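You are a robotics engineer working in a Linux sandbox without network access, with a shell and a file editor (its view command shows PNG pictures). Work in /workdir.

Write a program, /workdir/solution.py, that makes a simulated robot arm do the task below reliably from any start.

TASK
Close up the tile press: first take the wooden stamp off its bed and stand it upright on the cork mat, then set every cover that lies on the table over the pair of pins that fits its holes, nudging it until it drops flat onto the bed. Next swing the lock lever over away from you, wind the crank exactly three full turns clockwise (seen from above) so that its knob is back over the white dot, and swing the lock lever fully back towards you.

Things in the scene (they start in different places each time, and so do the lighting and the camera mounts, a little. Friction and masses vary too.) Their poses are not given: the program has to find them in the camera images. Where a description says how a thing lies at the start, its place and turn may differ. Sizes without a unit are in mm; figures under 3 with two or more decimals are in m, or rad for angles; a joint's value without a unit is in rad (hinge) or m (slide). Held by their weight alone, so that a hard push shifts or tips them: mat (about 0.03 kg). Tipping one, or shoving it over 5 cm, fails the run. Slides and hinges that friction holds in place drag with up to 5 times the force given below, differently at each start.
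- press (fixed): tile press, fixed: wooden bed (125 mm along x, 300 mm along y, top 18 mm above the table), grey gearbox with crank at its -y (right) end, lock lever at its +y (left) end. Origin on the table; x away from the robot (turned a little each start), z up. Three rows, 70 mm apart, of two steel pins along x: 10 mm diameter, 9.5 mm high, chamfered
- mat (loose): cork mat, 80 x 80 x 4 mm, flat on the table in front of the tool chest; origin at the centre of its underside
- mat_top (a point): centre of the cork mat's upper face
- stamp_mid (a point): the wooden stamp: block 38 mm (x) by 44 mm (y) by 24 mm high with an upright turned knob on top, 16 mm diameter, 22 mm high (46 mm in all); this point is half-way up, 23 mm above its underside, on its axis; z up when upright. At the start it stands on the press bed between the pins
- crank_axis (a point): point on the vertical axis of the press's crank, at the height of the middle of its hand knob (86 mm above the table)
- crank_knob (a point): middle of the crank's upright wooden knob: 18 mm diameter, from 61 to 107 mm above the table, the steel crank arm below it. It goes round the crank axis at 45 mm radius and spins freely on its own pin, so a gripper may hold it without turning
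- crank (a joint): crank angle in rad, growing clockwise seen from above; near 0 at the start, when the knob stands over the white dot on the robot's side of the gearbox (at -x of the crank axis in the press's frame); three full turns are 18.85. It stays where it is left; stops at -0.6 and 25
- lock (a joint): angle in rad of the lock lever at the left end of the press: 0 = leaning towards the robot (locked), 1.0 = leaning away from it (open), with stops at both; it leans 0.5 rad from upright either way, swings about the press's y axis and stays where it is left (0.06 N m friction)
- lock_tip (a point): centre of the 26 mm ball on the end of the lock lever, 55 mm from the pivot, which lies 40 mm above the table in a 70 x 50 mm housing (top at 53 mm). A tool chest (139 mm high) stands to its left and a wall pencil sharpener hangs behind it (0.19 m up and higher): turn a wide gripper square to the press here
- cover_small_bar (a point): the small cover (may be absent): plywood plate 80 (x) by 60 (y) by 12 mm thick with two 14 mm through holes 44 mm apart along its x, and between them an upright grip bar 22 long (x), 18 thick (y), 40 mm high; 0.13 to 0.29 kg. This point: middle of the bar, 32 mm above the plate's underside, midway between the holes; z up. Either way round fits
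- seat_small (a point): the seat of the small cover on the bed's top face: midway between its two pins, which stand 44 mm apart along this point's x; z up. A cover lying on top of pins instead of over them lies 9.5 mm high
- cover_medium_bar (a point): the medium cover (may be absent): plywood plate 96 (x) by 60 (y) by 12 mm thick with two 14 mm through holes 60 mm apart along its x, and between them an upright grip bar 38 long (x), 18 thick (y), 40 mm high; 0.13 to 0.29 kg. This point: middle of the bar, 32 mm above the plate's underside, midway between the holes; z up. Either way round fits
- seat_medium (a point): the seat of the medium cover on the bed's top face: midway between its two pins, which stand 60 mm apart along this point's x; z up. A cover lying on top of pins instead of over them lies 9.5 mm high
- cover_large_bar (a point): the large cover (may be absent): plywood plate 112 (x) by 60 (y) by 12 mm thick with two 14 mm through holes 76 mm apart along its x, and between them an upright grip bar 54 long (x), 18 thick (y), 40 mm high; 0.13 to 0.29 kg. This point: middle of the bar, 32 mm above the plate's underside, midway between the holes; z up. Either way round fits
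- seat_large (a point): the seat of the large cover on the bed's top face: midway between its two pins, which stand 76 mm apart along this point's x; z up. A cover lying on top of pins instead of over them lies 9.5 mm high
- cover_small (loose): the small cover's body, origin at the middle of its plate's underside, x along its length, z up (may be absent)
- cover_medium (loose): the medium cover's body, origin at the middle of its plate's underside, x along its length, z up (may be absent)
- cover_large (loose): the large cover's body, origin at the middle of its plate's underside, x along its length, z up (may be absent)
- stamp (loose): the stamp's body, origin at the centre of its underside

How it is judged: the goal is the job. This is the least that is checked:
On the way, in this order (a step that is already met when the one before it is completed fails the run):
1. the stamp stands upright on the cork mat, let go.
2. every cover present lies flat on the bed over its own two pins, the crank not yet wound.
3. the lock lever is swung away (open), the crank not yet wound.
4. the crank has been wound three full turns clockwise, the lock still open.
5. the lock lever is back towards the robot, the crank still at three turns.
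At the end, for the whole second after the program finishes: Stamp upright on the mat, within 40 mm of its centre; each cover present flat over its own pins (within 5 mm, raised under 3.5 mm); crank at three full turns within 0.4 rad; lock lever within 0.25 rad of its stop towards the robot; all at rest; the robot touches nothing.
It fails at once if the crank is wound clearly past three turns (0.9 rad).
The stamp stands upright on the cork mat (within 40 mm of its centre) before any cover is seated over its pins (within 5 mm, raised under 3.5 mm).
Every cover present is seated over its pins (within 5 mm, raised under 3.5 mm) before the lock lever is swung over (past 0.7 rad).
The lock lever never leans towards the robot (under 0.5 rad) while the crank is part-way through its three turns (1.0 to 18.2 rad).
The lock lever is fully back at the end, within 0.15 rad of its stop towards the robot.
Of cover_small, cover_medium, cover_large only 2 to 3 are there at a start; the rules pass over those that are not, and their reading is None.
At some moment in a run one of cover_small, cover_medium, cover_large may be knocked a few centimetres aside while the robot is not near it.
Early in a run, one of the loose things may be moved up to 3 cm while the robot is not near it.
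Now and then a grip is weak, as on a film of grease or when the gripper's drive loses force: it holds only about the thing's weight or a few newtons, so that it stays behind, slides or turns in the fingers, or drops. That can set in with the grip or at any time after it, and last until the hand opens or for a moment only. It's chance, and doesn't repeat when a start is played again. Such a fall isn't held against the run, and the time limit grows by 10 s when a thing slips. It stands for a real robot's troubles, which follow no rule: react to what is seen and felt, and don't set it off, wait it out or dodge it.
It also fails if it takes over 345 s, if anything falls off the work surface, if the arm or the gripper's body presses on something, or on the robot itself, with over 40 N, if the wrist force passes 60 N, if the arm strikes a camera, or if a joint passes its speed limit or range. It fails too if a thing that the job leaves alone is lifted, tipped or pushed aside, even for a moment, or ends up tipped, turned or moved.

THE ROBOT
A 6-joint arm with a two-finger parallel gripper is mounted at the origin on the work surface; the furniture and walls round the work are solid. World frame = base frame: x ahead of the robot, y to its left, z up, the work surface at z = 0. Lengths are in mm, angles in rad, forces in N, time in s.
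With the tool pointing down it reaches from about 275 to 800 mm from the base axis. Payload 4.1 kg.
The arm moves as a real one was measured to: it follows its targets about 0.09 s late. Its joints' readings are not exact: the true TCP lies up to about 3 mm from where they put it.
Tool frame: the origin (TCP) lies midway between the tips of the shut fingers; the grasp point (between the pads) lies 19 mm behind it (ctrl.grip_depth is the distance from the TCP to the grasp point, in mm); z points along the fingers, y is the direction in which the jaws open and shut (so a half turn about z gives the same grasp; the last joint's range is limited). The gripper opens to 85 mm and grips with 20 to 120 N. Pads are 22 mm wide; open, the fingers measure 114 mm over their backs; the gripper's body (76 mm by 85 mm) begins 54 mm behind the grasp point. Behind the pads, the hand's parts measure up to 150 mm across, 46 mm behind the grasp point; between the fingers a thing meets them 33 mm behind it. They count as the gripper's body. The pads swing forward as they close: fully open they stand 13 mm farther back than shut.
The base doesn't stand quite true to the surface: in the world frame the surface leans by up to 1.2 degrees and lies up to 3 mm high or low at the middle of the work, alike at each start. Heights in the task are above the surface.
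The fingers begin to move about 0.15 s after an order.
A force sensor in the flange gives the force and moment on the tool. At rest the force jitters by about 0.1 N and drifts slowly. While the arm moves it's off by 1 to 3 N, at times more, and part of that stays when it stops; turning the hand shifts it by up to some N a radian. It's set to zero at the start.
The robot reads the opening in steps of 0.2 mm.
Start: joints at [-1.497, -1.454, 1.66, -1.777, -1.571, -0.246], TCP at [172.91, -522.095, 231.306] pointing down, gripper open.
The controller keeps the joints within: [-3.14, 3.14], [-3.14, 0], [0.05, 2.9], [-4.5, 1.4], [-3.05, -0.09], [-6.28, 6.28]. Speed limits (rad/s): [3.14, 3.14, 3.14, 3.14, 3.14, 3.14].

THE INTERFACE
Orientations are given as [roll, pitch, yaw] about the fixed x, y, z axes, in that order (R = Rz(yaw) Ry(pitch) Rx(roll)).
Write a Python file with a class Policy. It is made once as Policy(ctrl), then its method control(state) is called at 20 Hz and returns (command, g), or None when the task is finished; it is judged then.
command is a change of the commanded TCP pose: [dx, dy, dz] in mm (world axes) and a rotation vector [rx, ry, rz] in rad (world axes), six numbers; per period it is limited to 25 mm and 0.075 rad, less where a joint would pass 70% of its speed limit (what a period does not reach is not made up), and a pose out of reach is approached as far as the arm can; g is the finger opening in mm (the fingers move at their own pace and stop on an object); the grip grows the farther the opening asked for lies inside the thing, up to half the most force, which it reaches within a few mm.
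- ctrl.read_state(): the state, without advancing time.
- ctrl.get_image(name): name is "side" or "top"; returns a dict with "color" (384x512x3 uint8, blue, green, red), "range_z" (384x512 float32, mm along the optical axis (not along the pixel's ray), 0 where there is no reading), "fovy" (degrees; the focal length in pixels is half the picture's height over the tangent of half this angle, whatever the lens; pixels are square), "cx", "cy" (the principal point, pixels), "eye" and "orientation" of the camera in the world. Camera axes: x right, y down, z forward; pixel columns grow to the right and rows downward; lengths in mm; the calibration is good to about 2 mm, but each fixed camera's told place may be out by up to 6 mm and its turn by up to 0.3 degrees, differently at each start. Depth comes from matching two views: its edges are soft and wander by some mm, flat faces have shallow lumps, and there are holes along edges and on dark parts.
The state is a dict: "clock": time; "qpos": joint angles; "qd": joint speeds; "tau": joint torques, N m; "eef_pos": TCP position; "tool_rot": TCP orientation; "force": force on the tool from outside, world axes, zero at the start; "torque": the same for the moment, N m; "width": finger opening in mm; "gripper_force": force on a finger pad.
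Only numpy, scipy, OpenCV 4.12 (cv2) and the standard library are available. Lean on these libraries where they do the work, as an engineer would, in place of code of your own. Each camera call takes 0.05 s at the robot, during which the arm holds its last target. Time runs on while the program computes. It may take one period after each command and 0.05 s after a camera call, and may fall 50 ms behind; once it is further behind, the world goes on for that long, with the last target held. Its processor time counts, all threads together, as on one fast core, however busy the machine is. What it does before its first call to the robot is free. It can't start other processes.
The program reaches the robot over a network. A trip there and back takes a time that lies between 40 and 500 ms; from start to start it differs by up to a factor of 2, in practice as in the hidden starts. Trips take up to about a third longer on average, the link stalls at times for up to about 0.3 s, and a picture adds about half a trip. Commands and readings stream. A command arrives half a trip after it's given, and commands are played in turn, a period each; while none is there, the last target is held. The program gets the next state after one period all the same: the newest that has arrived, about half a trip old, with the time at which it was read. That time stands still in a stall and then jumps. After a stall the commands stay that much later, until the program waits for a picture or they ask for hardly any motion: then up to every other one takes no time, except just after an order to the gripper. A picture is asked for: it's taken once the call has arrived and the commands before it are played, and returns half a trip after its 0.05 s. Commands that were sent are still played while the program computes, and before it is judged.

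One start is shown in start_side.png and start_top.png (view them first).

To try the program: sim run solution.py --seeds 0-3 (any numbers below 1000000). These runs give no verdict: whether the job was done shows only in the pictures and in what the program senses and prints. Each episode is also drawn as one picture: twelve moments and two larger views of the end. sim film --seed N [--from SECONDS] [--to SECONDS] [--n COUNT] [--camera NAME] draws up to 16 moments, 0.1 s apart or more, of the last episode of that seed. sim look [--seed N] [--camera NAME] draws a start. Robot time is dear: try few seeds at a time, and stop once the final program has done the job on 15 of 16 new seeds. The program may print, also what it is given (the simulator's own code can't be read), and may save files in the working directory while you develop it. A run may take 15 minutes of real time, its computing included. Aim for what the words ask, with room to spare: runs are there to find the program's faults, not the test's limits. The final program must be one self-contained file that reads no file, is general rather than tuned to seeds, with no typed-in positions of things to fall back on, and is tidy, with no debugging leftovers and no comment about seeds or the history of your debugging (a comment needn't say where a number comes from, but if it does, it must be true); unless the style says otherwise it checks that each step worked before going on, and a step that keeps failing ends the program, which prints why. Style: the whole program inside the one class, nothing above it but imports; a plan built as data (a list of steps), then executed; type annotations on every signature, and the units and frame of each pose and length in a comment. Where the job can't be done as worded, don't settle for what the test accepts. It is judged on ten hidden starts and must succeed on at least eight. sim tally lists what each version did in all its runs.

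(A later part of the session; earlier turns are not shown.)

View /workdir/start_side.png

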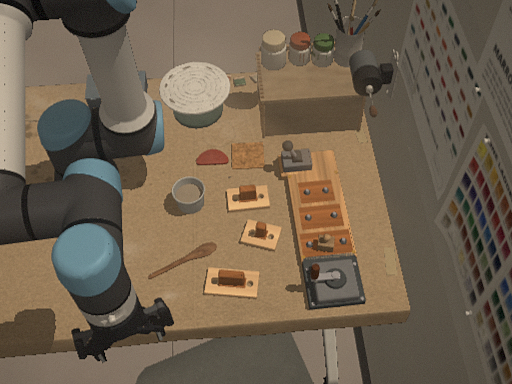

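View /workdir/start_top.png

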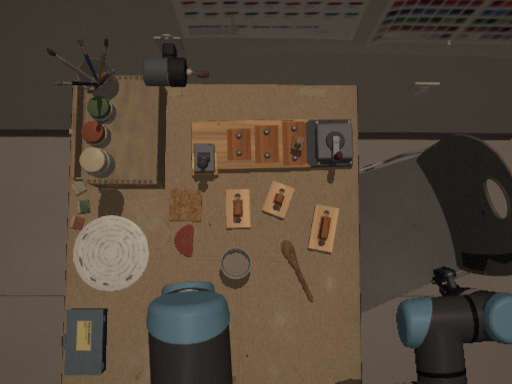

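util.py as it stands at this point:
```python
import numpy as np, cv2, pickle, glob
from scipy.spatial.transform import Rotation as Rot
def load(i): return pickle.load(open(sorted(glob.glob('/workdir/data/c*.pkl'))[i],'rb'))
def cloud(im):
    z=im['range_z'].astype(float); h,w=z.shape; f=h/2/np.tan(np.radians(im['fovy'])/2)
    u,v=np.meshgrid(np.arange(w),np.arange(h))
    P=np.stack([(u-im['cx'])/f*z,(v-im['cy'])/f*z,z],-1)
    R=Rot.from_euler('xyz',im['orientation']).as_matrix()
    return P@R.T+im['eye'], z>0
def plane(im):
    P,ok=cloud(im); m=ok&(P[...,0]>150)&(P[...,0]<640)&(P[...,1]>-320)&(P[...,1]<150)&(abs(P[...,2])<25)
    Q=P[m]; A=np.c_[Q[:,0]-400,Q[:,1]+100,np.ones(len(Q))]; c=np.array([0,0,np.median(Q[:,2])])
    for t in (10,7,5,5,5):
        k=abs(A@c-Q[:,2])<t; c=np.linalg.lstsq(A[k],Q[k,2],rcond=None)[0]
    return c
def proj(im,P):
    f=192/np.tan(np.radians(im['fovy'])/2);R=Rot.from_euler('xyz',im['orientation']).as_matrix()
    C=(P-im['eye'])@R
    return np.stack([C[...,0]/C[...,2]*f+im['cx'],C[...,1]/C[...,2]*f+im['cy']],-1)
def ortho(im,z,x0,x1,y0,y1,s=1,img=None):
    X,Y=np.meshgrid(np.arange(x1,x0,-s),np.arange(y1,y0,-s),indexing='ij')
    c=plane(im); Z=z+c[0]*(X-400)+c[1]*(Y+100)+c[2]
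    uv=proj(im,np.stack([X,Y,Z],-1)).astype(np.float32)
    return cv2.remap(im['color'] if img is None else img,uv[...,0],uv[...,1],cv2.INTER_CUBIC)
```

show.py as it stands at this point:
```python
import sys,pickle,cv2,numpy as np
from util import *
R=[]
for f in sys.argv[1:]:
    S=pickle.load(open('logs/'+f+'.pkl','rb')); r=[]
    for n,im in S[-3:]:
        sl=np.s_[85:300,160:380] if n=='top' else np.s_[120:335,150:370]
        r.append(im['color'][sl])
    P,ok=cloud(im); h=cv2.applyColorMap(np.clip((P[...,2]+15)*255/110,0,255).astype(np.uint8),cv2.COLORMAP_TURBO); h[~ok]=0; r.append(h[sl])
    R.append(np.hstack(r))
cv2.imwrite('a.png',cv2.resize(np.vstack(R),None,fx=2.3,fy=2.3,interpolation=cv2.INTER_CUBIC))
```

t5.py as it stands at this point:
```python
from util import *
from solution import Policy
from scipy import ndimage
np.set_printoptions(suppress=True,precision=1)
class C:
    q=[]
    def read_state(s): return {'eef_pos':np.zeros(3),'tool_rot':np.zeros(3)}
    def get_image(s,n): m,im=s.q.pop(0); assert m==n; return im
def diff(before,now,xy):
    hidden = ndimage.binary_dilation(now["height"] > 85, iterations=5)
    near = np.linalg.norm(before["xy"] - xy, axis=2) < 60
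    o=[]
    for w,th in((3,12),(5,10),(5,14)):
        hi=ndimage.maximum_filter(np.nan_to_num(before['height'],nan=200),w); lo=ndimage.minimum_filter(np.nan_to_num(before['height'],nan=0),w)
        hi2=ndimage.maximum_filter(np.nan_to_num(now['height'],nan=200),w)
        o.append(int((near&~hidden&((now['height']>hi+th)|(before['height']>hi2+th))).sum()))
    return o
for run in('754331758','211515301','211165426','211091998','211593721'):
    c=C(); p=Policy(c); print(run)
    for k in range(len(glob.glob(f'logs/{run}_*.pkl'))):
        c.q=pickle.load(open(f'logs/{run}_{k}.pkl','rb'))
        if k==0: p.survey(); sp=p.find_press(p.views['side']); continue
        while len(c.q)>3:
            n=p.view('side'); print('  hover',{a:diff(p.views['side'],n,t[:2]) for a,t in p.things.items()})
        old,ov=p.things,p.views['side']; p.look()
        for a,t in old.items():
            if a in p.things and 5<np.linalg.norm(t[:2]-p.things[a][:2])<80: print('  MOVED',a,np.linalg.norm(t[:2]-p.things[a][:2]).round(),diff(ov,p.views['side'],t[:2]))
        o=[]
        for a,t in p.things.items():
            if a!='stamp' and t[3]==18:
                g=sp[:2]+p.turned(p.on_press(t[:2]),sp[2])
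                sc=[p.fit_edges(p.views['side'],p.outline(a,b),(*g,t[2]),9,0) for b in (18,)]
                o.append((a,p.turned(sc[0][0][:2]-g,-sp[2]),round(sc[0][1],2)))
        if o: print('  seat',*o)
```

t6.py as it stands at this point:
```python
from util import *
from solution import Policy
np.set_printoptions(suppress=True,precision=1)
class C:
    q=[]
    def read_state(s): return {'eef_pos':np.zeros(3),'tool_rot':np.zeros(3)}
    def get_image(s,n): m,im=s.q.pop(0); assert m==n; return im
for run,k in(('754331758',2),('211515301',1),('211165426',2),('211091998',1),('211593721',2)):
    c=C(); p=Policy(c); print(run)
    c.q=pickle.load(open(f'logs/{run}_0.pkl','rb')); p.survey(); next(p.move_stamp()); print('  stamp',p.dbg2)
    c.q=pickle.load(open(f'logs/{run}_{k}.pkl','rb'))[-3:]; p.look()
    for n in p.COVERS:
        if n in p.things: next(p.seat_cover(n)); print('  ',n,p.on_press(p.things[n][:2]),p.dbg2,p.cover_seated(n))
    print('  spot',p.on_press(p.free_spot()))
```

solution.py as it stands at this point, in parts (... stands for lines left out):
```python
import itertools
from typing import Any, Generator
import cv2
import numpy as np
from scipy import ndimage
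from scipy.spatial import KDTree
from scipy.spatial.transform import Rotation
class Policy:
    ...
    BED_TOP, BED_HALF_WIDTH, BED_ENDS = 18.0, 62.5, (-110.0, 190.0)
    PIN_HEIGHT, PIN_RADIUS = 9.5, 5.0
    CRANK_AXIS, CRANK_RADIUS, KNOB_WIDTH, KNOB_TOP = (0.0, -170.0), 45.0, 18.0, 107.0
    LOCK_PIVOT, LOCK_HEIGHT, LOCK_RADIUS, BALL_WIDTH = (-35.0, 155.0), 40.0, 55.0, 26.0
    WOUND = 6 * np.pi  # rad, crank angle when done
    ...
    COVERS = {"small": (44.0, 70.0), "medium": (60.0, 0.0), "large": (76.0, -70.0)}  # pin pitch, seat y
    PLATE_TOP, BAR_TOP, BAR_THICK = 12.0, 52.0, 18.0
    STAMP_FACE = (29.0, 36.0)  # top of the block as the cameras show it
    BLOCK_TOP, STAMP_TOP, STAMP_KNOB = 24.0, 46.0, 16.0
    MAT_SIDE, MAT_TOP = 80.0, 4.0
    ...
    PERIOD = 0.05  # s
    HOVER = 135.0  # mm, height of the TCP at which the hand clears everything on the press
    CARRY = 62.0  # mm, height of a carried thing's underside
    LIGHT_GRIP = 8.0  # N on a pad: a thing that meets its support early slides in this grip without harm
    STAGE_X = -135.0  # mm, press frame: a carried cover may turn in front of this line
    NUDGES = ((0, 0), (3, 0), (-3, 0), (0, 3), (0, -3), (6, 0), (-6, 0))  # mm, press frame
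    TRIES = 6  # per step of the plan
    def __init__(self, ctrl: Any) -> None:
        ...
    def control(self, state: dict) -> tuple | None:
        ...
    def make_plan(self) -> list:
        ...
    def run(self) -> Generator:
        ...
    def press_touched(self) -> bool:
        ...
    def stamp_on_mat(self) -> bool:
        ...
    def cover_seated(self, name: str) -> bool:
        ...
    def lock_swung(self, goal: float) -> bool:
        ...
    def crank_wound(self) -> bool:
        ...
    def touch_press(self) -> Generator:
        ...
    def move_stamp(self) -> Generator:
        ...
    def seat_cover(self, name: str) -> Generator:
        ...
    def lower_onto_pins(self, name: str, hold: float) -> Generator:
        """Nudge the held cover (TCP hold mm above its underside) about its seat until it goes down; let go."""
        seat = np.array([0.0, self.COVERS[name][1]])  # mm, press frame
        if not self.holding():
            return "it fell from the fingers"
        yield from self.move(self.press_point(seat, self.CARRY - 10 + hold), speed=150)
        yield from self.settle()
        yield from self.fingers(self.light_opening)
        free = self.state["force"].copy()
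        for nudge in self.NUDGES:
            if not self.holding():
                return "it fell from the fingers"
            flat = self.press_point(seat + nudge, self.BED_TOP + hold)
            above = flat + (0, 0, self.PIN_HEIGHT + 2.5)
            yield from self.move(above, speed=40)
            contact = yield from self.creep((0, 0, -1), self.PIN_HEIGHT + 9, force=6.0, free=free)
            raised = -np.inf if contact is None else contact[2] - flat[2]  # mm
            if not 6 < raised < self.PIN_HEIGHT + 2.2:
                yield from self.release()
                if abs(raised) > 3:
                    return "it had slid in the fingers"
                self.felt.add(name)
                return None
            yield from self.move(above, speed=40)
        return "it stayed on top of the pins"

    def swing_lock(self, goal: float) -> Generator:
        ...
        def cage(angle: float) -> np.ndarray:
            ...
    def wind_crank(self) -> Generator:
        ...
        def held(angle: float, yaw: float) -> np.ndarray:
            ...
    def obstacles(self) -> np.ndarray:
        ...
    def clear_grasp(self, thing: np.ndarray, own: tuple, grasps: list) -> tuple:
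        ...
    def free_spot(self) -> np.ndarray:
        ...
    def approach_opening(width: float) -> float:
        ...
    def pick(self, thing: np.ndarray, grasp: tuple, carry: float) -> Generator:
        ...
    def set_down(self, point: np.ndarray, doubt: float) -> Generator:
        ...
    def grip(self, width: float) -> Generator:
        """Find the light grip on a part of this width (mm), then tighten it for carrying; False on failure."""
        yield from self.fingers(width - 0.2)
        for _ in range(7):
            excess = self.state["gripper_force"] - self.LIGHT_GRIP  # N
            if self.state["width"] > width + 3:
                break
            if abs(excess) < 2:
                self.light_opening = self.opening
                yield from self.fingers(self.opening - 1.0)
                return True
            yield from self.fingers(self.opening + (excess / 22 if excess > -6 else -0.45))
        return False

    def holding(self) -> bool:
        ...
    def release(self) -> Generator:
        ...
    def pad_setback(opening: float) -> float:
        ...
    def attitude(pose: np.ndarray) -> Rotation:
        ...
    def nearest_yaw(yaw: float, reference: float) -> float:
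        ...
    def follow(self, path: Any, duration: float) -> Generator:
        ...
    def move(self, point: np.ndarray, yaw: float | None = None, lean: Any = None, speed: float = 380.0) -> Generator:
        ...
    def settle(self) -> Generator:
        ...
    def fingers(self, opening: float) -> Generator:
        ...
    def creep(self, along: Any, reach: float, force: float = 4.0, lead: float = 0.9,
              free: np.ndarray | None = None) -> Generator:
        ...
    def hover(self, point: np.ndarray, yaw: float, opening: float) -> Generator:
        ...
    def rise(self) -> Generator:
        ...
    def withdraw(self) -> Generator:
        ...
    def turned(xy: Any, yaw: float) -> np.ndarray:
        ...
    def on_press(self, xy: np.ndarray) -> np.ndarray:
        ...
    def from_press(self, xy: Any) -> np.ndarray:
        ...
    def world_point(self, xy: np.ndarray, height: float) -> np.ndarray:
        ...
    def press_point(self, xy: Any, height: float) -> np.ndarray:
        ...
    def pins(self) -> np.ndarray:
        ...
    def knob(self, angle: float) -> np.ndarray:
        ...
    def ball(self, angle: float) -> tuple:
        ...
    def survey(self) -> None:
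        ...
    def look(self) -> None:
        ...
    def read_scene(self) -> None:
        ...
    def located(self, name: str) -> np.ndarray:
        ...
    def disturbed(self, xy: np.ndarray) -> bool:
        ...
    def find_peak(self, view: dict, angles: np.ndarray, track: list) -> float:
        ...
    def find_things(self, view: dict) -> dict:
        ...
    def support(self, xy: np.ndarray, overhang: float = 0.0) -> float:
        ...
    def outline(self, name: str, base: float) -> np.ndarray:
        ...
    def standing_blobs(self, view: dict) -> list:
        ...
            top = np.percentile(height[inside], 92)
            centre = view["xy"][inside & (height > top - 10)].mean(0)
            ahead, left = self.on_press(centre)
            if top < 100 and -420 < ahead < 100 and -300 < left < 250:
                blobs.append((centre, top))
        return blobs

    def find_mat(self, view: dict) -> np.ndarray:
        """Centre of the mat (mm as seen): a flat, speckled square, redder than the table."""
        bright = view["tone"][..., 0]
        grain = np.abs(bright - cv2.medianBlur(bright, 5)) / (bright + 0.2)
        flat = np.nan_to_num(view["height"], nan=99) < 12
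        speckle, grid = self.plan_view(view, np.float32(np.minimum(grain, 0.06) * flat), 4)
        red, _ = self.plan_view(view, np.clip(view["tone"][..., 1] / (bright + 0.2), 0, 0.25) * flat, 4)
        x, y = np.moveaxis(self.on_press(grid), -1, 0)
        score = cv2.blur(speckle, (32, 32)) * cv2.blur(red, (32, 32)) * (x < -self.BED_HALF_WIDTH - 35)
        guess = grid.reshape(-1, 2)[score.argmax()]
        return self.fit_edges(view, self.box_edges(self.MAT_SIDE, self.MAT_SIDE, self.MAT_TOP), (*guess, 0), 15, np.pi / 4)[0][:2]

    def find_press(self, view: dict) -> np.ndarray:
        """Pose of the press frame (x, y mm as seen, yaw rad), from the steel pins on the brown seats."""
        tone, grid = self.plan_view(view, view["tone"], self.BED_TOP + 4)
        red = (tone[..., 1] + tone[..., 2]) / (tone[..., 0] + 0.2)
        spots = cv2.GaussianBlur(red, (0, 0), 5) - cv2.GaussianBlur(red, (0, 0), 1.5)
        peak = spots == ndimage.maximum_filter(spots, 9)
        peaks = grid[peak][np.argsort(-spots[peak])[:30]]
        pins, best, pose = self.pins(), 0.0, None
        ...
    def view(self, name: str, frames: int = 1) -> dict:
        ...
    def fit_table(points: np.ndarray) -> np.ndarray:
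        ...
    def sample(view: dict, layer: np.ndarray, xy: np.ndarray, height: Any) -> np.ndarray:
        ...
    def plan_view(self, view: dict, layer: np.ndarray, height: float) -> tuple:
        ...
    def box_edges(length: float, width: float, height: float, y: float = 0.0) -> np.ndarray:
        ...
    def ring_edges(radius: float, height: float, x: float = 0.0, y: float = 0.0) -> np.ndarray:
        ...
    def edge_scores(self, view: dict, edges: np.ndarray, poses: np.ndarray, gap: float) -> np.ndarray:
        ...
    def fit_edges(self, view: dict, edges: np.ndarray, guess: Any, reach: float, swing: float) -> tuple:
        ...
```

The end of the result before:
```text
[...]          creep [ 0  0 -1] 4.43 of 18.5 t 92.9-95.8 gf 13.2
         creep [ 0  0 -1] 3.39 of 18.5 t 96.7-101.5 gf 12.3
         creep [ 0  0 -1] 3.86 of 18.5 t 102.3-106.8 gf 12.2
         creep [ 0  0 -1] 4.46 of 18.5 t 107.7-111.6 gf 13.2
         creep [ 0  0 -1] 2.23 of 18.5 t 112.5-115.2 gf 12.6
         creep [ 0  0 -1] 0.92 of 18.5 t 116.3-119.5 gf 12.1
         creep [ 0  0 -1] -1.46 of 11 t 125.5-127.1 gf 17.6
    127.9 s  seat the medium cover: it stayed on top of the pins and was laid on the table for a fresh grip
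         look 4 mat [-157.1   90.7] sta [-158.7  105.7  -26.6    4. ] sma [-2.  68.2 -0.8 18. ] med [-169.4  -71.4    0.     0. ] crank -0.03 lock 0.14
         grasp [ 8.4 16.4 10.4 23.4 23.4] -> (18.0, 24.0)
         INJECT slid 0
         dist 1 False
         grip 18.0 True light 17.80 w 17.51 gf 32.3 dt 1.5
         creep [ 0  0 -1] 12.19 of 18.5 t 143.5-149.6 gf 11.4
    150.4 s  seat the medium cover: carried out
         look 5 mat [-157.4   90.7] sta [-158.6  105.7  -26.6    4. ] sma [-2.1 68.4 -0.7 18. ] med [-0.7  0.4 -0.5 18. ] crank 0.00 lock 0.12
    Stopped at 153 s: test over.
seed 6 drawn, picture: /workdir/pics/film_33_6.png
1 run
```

```bash
cd /workdir; python3 - <<'E'
import re
s=open('solution.py').read()
def rep(a,b):
    global s
    assert s.count(a)==1,(s.count(a),a); s=s.replace(a,b)
m=re.search(r'    def find_mat\(.*?\n(?=\n    def )',s,re.S)
s=s[:m.start()]+'''    def find_mat(self, view: dict) -> np.ndarray:
        """Centre of the mat (mm as seen): the best square outline at a speckled, reddish patch or its last place."""
        bright = view["tone"][..., 0]
        flat = cv2.GaussianBlur(np.nan_to_num(view["height"]), (0, 0), 1) < 17
        grain = np.minimum(np.abs(bright - cv2.medianBlur(bright, 5)) / (bright + 0.2), 0.06)
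        red = np.clip(view["tone"][..., 1] / (bright + 0.2), 0, 0.25)
        (grain, grid), (red, _) = (self.plan_view(view, layer * flat, self.MAT_TOP) for layer in (grain, red))
        in_front = self.on_press(grid)[..., 0] < -self.BED_HALF_WIDTH - 35
        cork = cv2.blur(grain, (36, 36)) * cv2.blur(red, (36, 36)) * in_front
        guesses = [grid.reshape(-1, 2)[cork.argmax()], *([self.mat] if self.present else [])]
        square = self.box_edges(self.MAT_SIDE, self.MAT_SIDE, self.MAT_TOP)
        fits = [self.fit_edges(view, square, (*guess, 0), 15, np.pi / 4) for guess in guesses]
        self.dbg3=(np.linalg.norm(guesses[0]-max(fits, key=lambda fit: fit[1])[0][:2]),[f[1] for f in fits],cork[np.linalg.norm(grid-guesses[0],axis=2)>70].max()/cork.max())
        return max(fits, key=lambda fit: fit[1])[0][:2]
'''+s[m.end():]
rep("self.light_opening = self.opening\n                yield from self.fingers(self.opening - 1.0)","self.light_opening = min(self.opening, width - 0.2)\n                yield from self.fingers(self.light_opening - 1.0)")
rep("else -0.45","else -0.6")
rep("for _ in range(7):","for _ in range(8):")
rep("if not 6 < raised < self.PIN_HEIGHT + 2.2:","if abs(raised - self.PIN_HEIGHT) > 2.1:")
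open('solution.py','w').write(s)
E
cat > t7.py <<'E'
from util import *
import sys
from solution import Policy
np.set_printoptions(suppress=True,precision=1)
class C:
    q=[]
    def read_state(s): return {'eef_pos':np.zeros(3),'tool_rot':np.zeros(3)}
    def get_image(s,n): m,im=s.q.pop(0); assert m==n; return im
for i in range(20):
    d=load(i); c=C(); c.q=[('top',d['top0']),('top',d['top1']),('top',d['top0']),('side',d['side0']),('side',d['side1'])]; p=Policy(c); p.survey(); print('%.0f/%.2f/%.2f'%(p.dbg3[0],p.dbg3[1][0],p.dbg3[2]),end=' ')
print()
for f in sorted(glob.glob('logs/*.txt')):
    run=f[5:-4]; c=C(); p=Policy(c); o=[];M=[]
    for k in range(len(glob.glob(f'logs/{run}_*.pkl'))):
        c.q=pickle.load(open(f'logs/{run}_{k}.pkl','rb'))
        if k==0: p.survey()
        else:
            c.q=c.q[-3:]; p.views={"side": p.view("side", 1), "top": p.view("top", 2)}; p.read_scene()
        o.append('%.0f/%.2f'%(p.dbg3[0],p.dbg3[2])); M.append(p.mat)
        if run=='542600788' and k==2:
            t=p.things['small']; P=p.obstacles(); L=p.turned(P[:,:2]-t[:2],-t[2]); m=(abs(L)<80).all(1)&(abs(L)>(22,20)).any(1)&(P[:,2]>22); print(np.c_[L[m],P[m,2]][:30])
    print(run,*o,'spread',np.ptp(M[1:],axis=0))
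E
python3 t7.py; python3 show.py 542600788_2 542600755_4 542600755_11
```

View /workdir/a.png

```text
5/0.63/0.39 4/0.60/0.29 8/0.65/0.30 4/0.63/0.32 6/0.45/0.66 2/0.54/0.31 1/0.58/0.32 2/0.58/0.30 4/0.57/0.32 7/0.55/0.30 6/0.46/0.48 4/0.55/0.44 5/0.63/0.28 4/0.58/0.30 1/0.62/0.31 3/0.54/0.32 2/0.59/0.28 7/0.57/0.28 5/0.61/0.33 5/0.53/0.26 
211091998 1/0.28 1/0.39 1/0.43 2/0.38 2/0.43 2/0.42 1/0.40 spread [0.3 0.3]
211165426 5/0.28 5/0.30 2/0.38 5/0.38 4/0.41 5/0.40 4/0.39 4/0.39 5/0.39 0/0.37 spread [0.3 0. ]
211515301 5/0.26 5/0.41 5/0.40 5/0.43 5/0.44 5/0.43 5/0.43 5/0.42 spread [0.  0.3]
211593721 3/0.30 2/0.42 2/0.46 2/0.43 spread [0.3 0. ]
542600641 8/0.28 8/0.30 8/0.32 8/0.38 8/0.37 8/0.37 8/0.37 8/0.36 8/0.39 8/0.38 spread [0.3 0.3]
542600755 3/0.42 4/0.43 6/0.44 2/0.50 3/0.58 8/0.61 3/0.53 3/0.59 8/0.49 3/0.55 4/0.56 2/0.57 spread [0.5 0.2]
[[ 11.2 -79.7 363.4]
 [ 10.  -77.5 428.1]
 [ 10.3 -77.1 465.5]
 [ 11.4 -77.5 468.3]
 [  6.3 -78.  366.5]
 [  6.  -76.9 428.9]
 [  5.8 -75.8 469.1]
 [  6.2 -75.4 490.4]
 [  6.7 -75.2 498. ]
 [ 14.4 -80.  497.7]
 [  2.4 -77.5 322.5]
 [  0.8 -74.8 422.7]
 [  0.9 -74.  472.8]
 [  1.9 -74.3 494.2]
 [  2.5 -74.2 504.7]
 [  3.  -74.  509.6]
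 [  5.1 -75.6 510.3]
 [  7.5 -77.6 508.3]
 [  8.5 -77.9 507.7]
 [  9.2 -78.  509.2]
 [ 10.5 -78.6 511.2]
 [ 11.5 -79.  513.3]
 [ 12.6 -79.5 514.9]
 [ -1.8 -75.7 373.8]
 [ -2.1 -74.5 445. ]
 [ -1.8 -73.9 490.7]
 [ -1.7 -73.2 507.9]
 [ -0.2 -74.2 512.1]
 [  2.9 -76.9 513.5]
 [  3.2 -76.5 515.1]]
542600788 5/0.32 5/0.33 5/0.42 4/0.45 4/0.43 4/0.39 4/0.43 5/0.39 spread [0.1 0. ]
542600971 2/0.29 1/0.31 3/0.43 3/0.42 3/0.43 3/0.45 spread [0.1 0.3]
754331758 4/0.29 3/0.41 3/0.41 4/0.42 4/0.44 4/0.42 4/0.43 4/0.42 3/0.39 4/0.42 spread [0.3 0.3]
872111877 2/0.30 3/0.31 3/0.42 1/0.43 3/0.45 1/0.41 3/0.43 3/0.43 3/0.42 3/0.44 spread [0.1 0.3]
872119198 2/0.31 2/0.33 2/0.49 3/0.44 0/0.42 2/0.43 1/0.42 2/0.41 spread [0.4 0.3]
872122015 1/0.31 4/0.31 5/0.45 5/0.44 5/0.46 5/0.42 5/0.44 spread [0. 0.]
872138965 8/0.27 8/0.29 8/0.28 8/0.29 8/0.28 8/0.28 8/0.30 8/0.29 8/0.29 8/0.27 8/0.28 spread [0. 0.]
```

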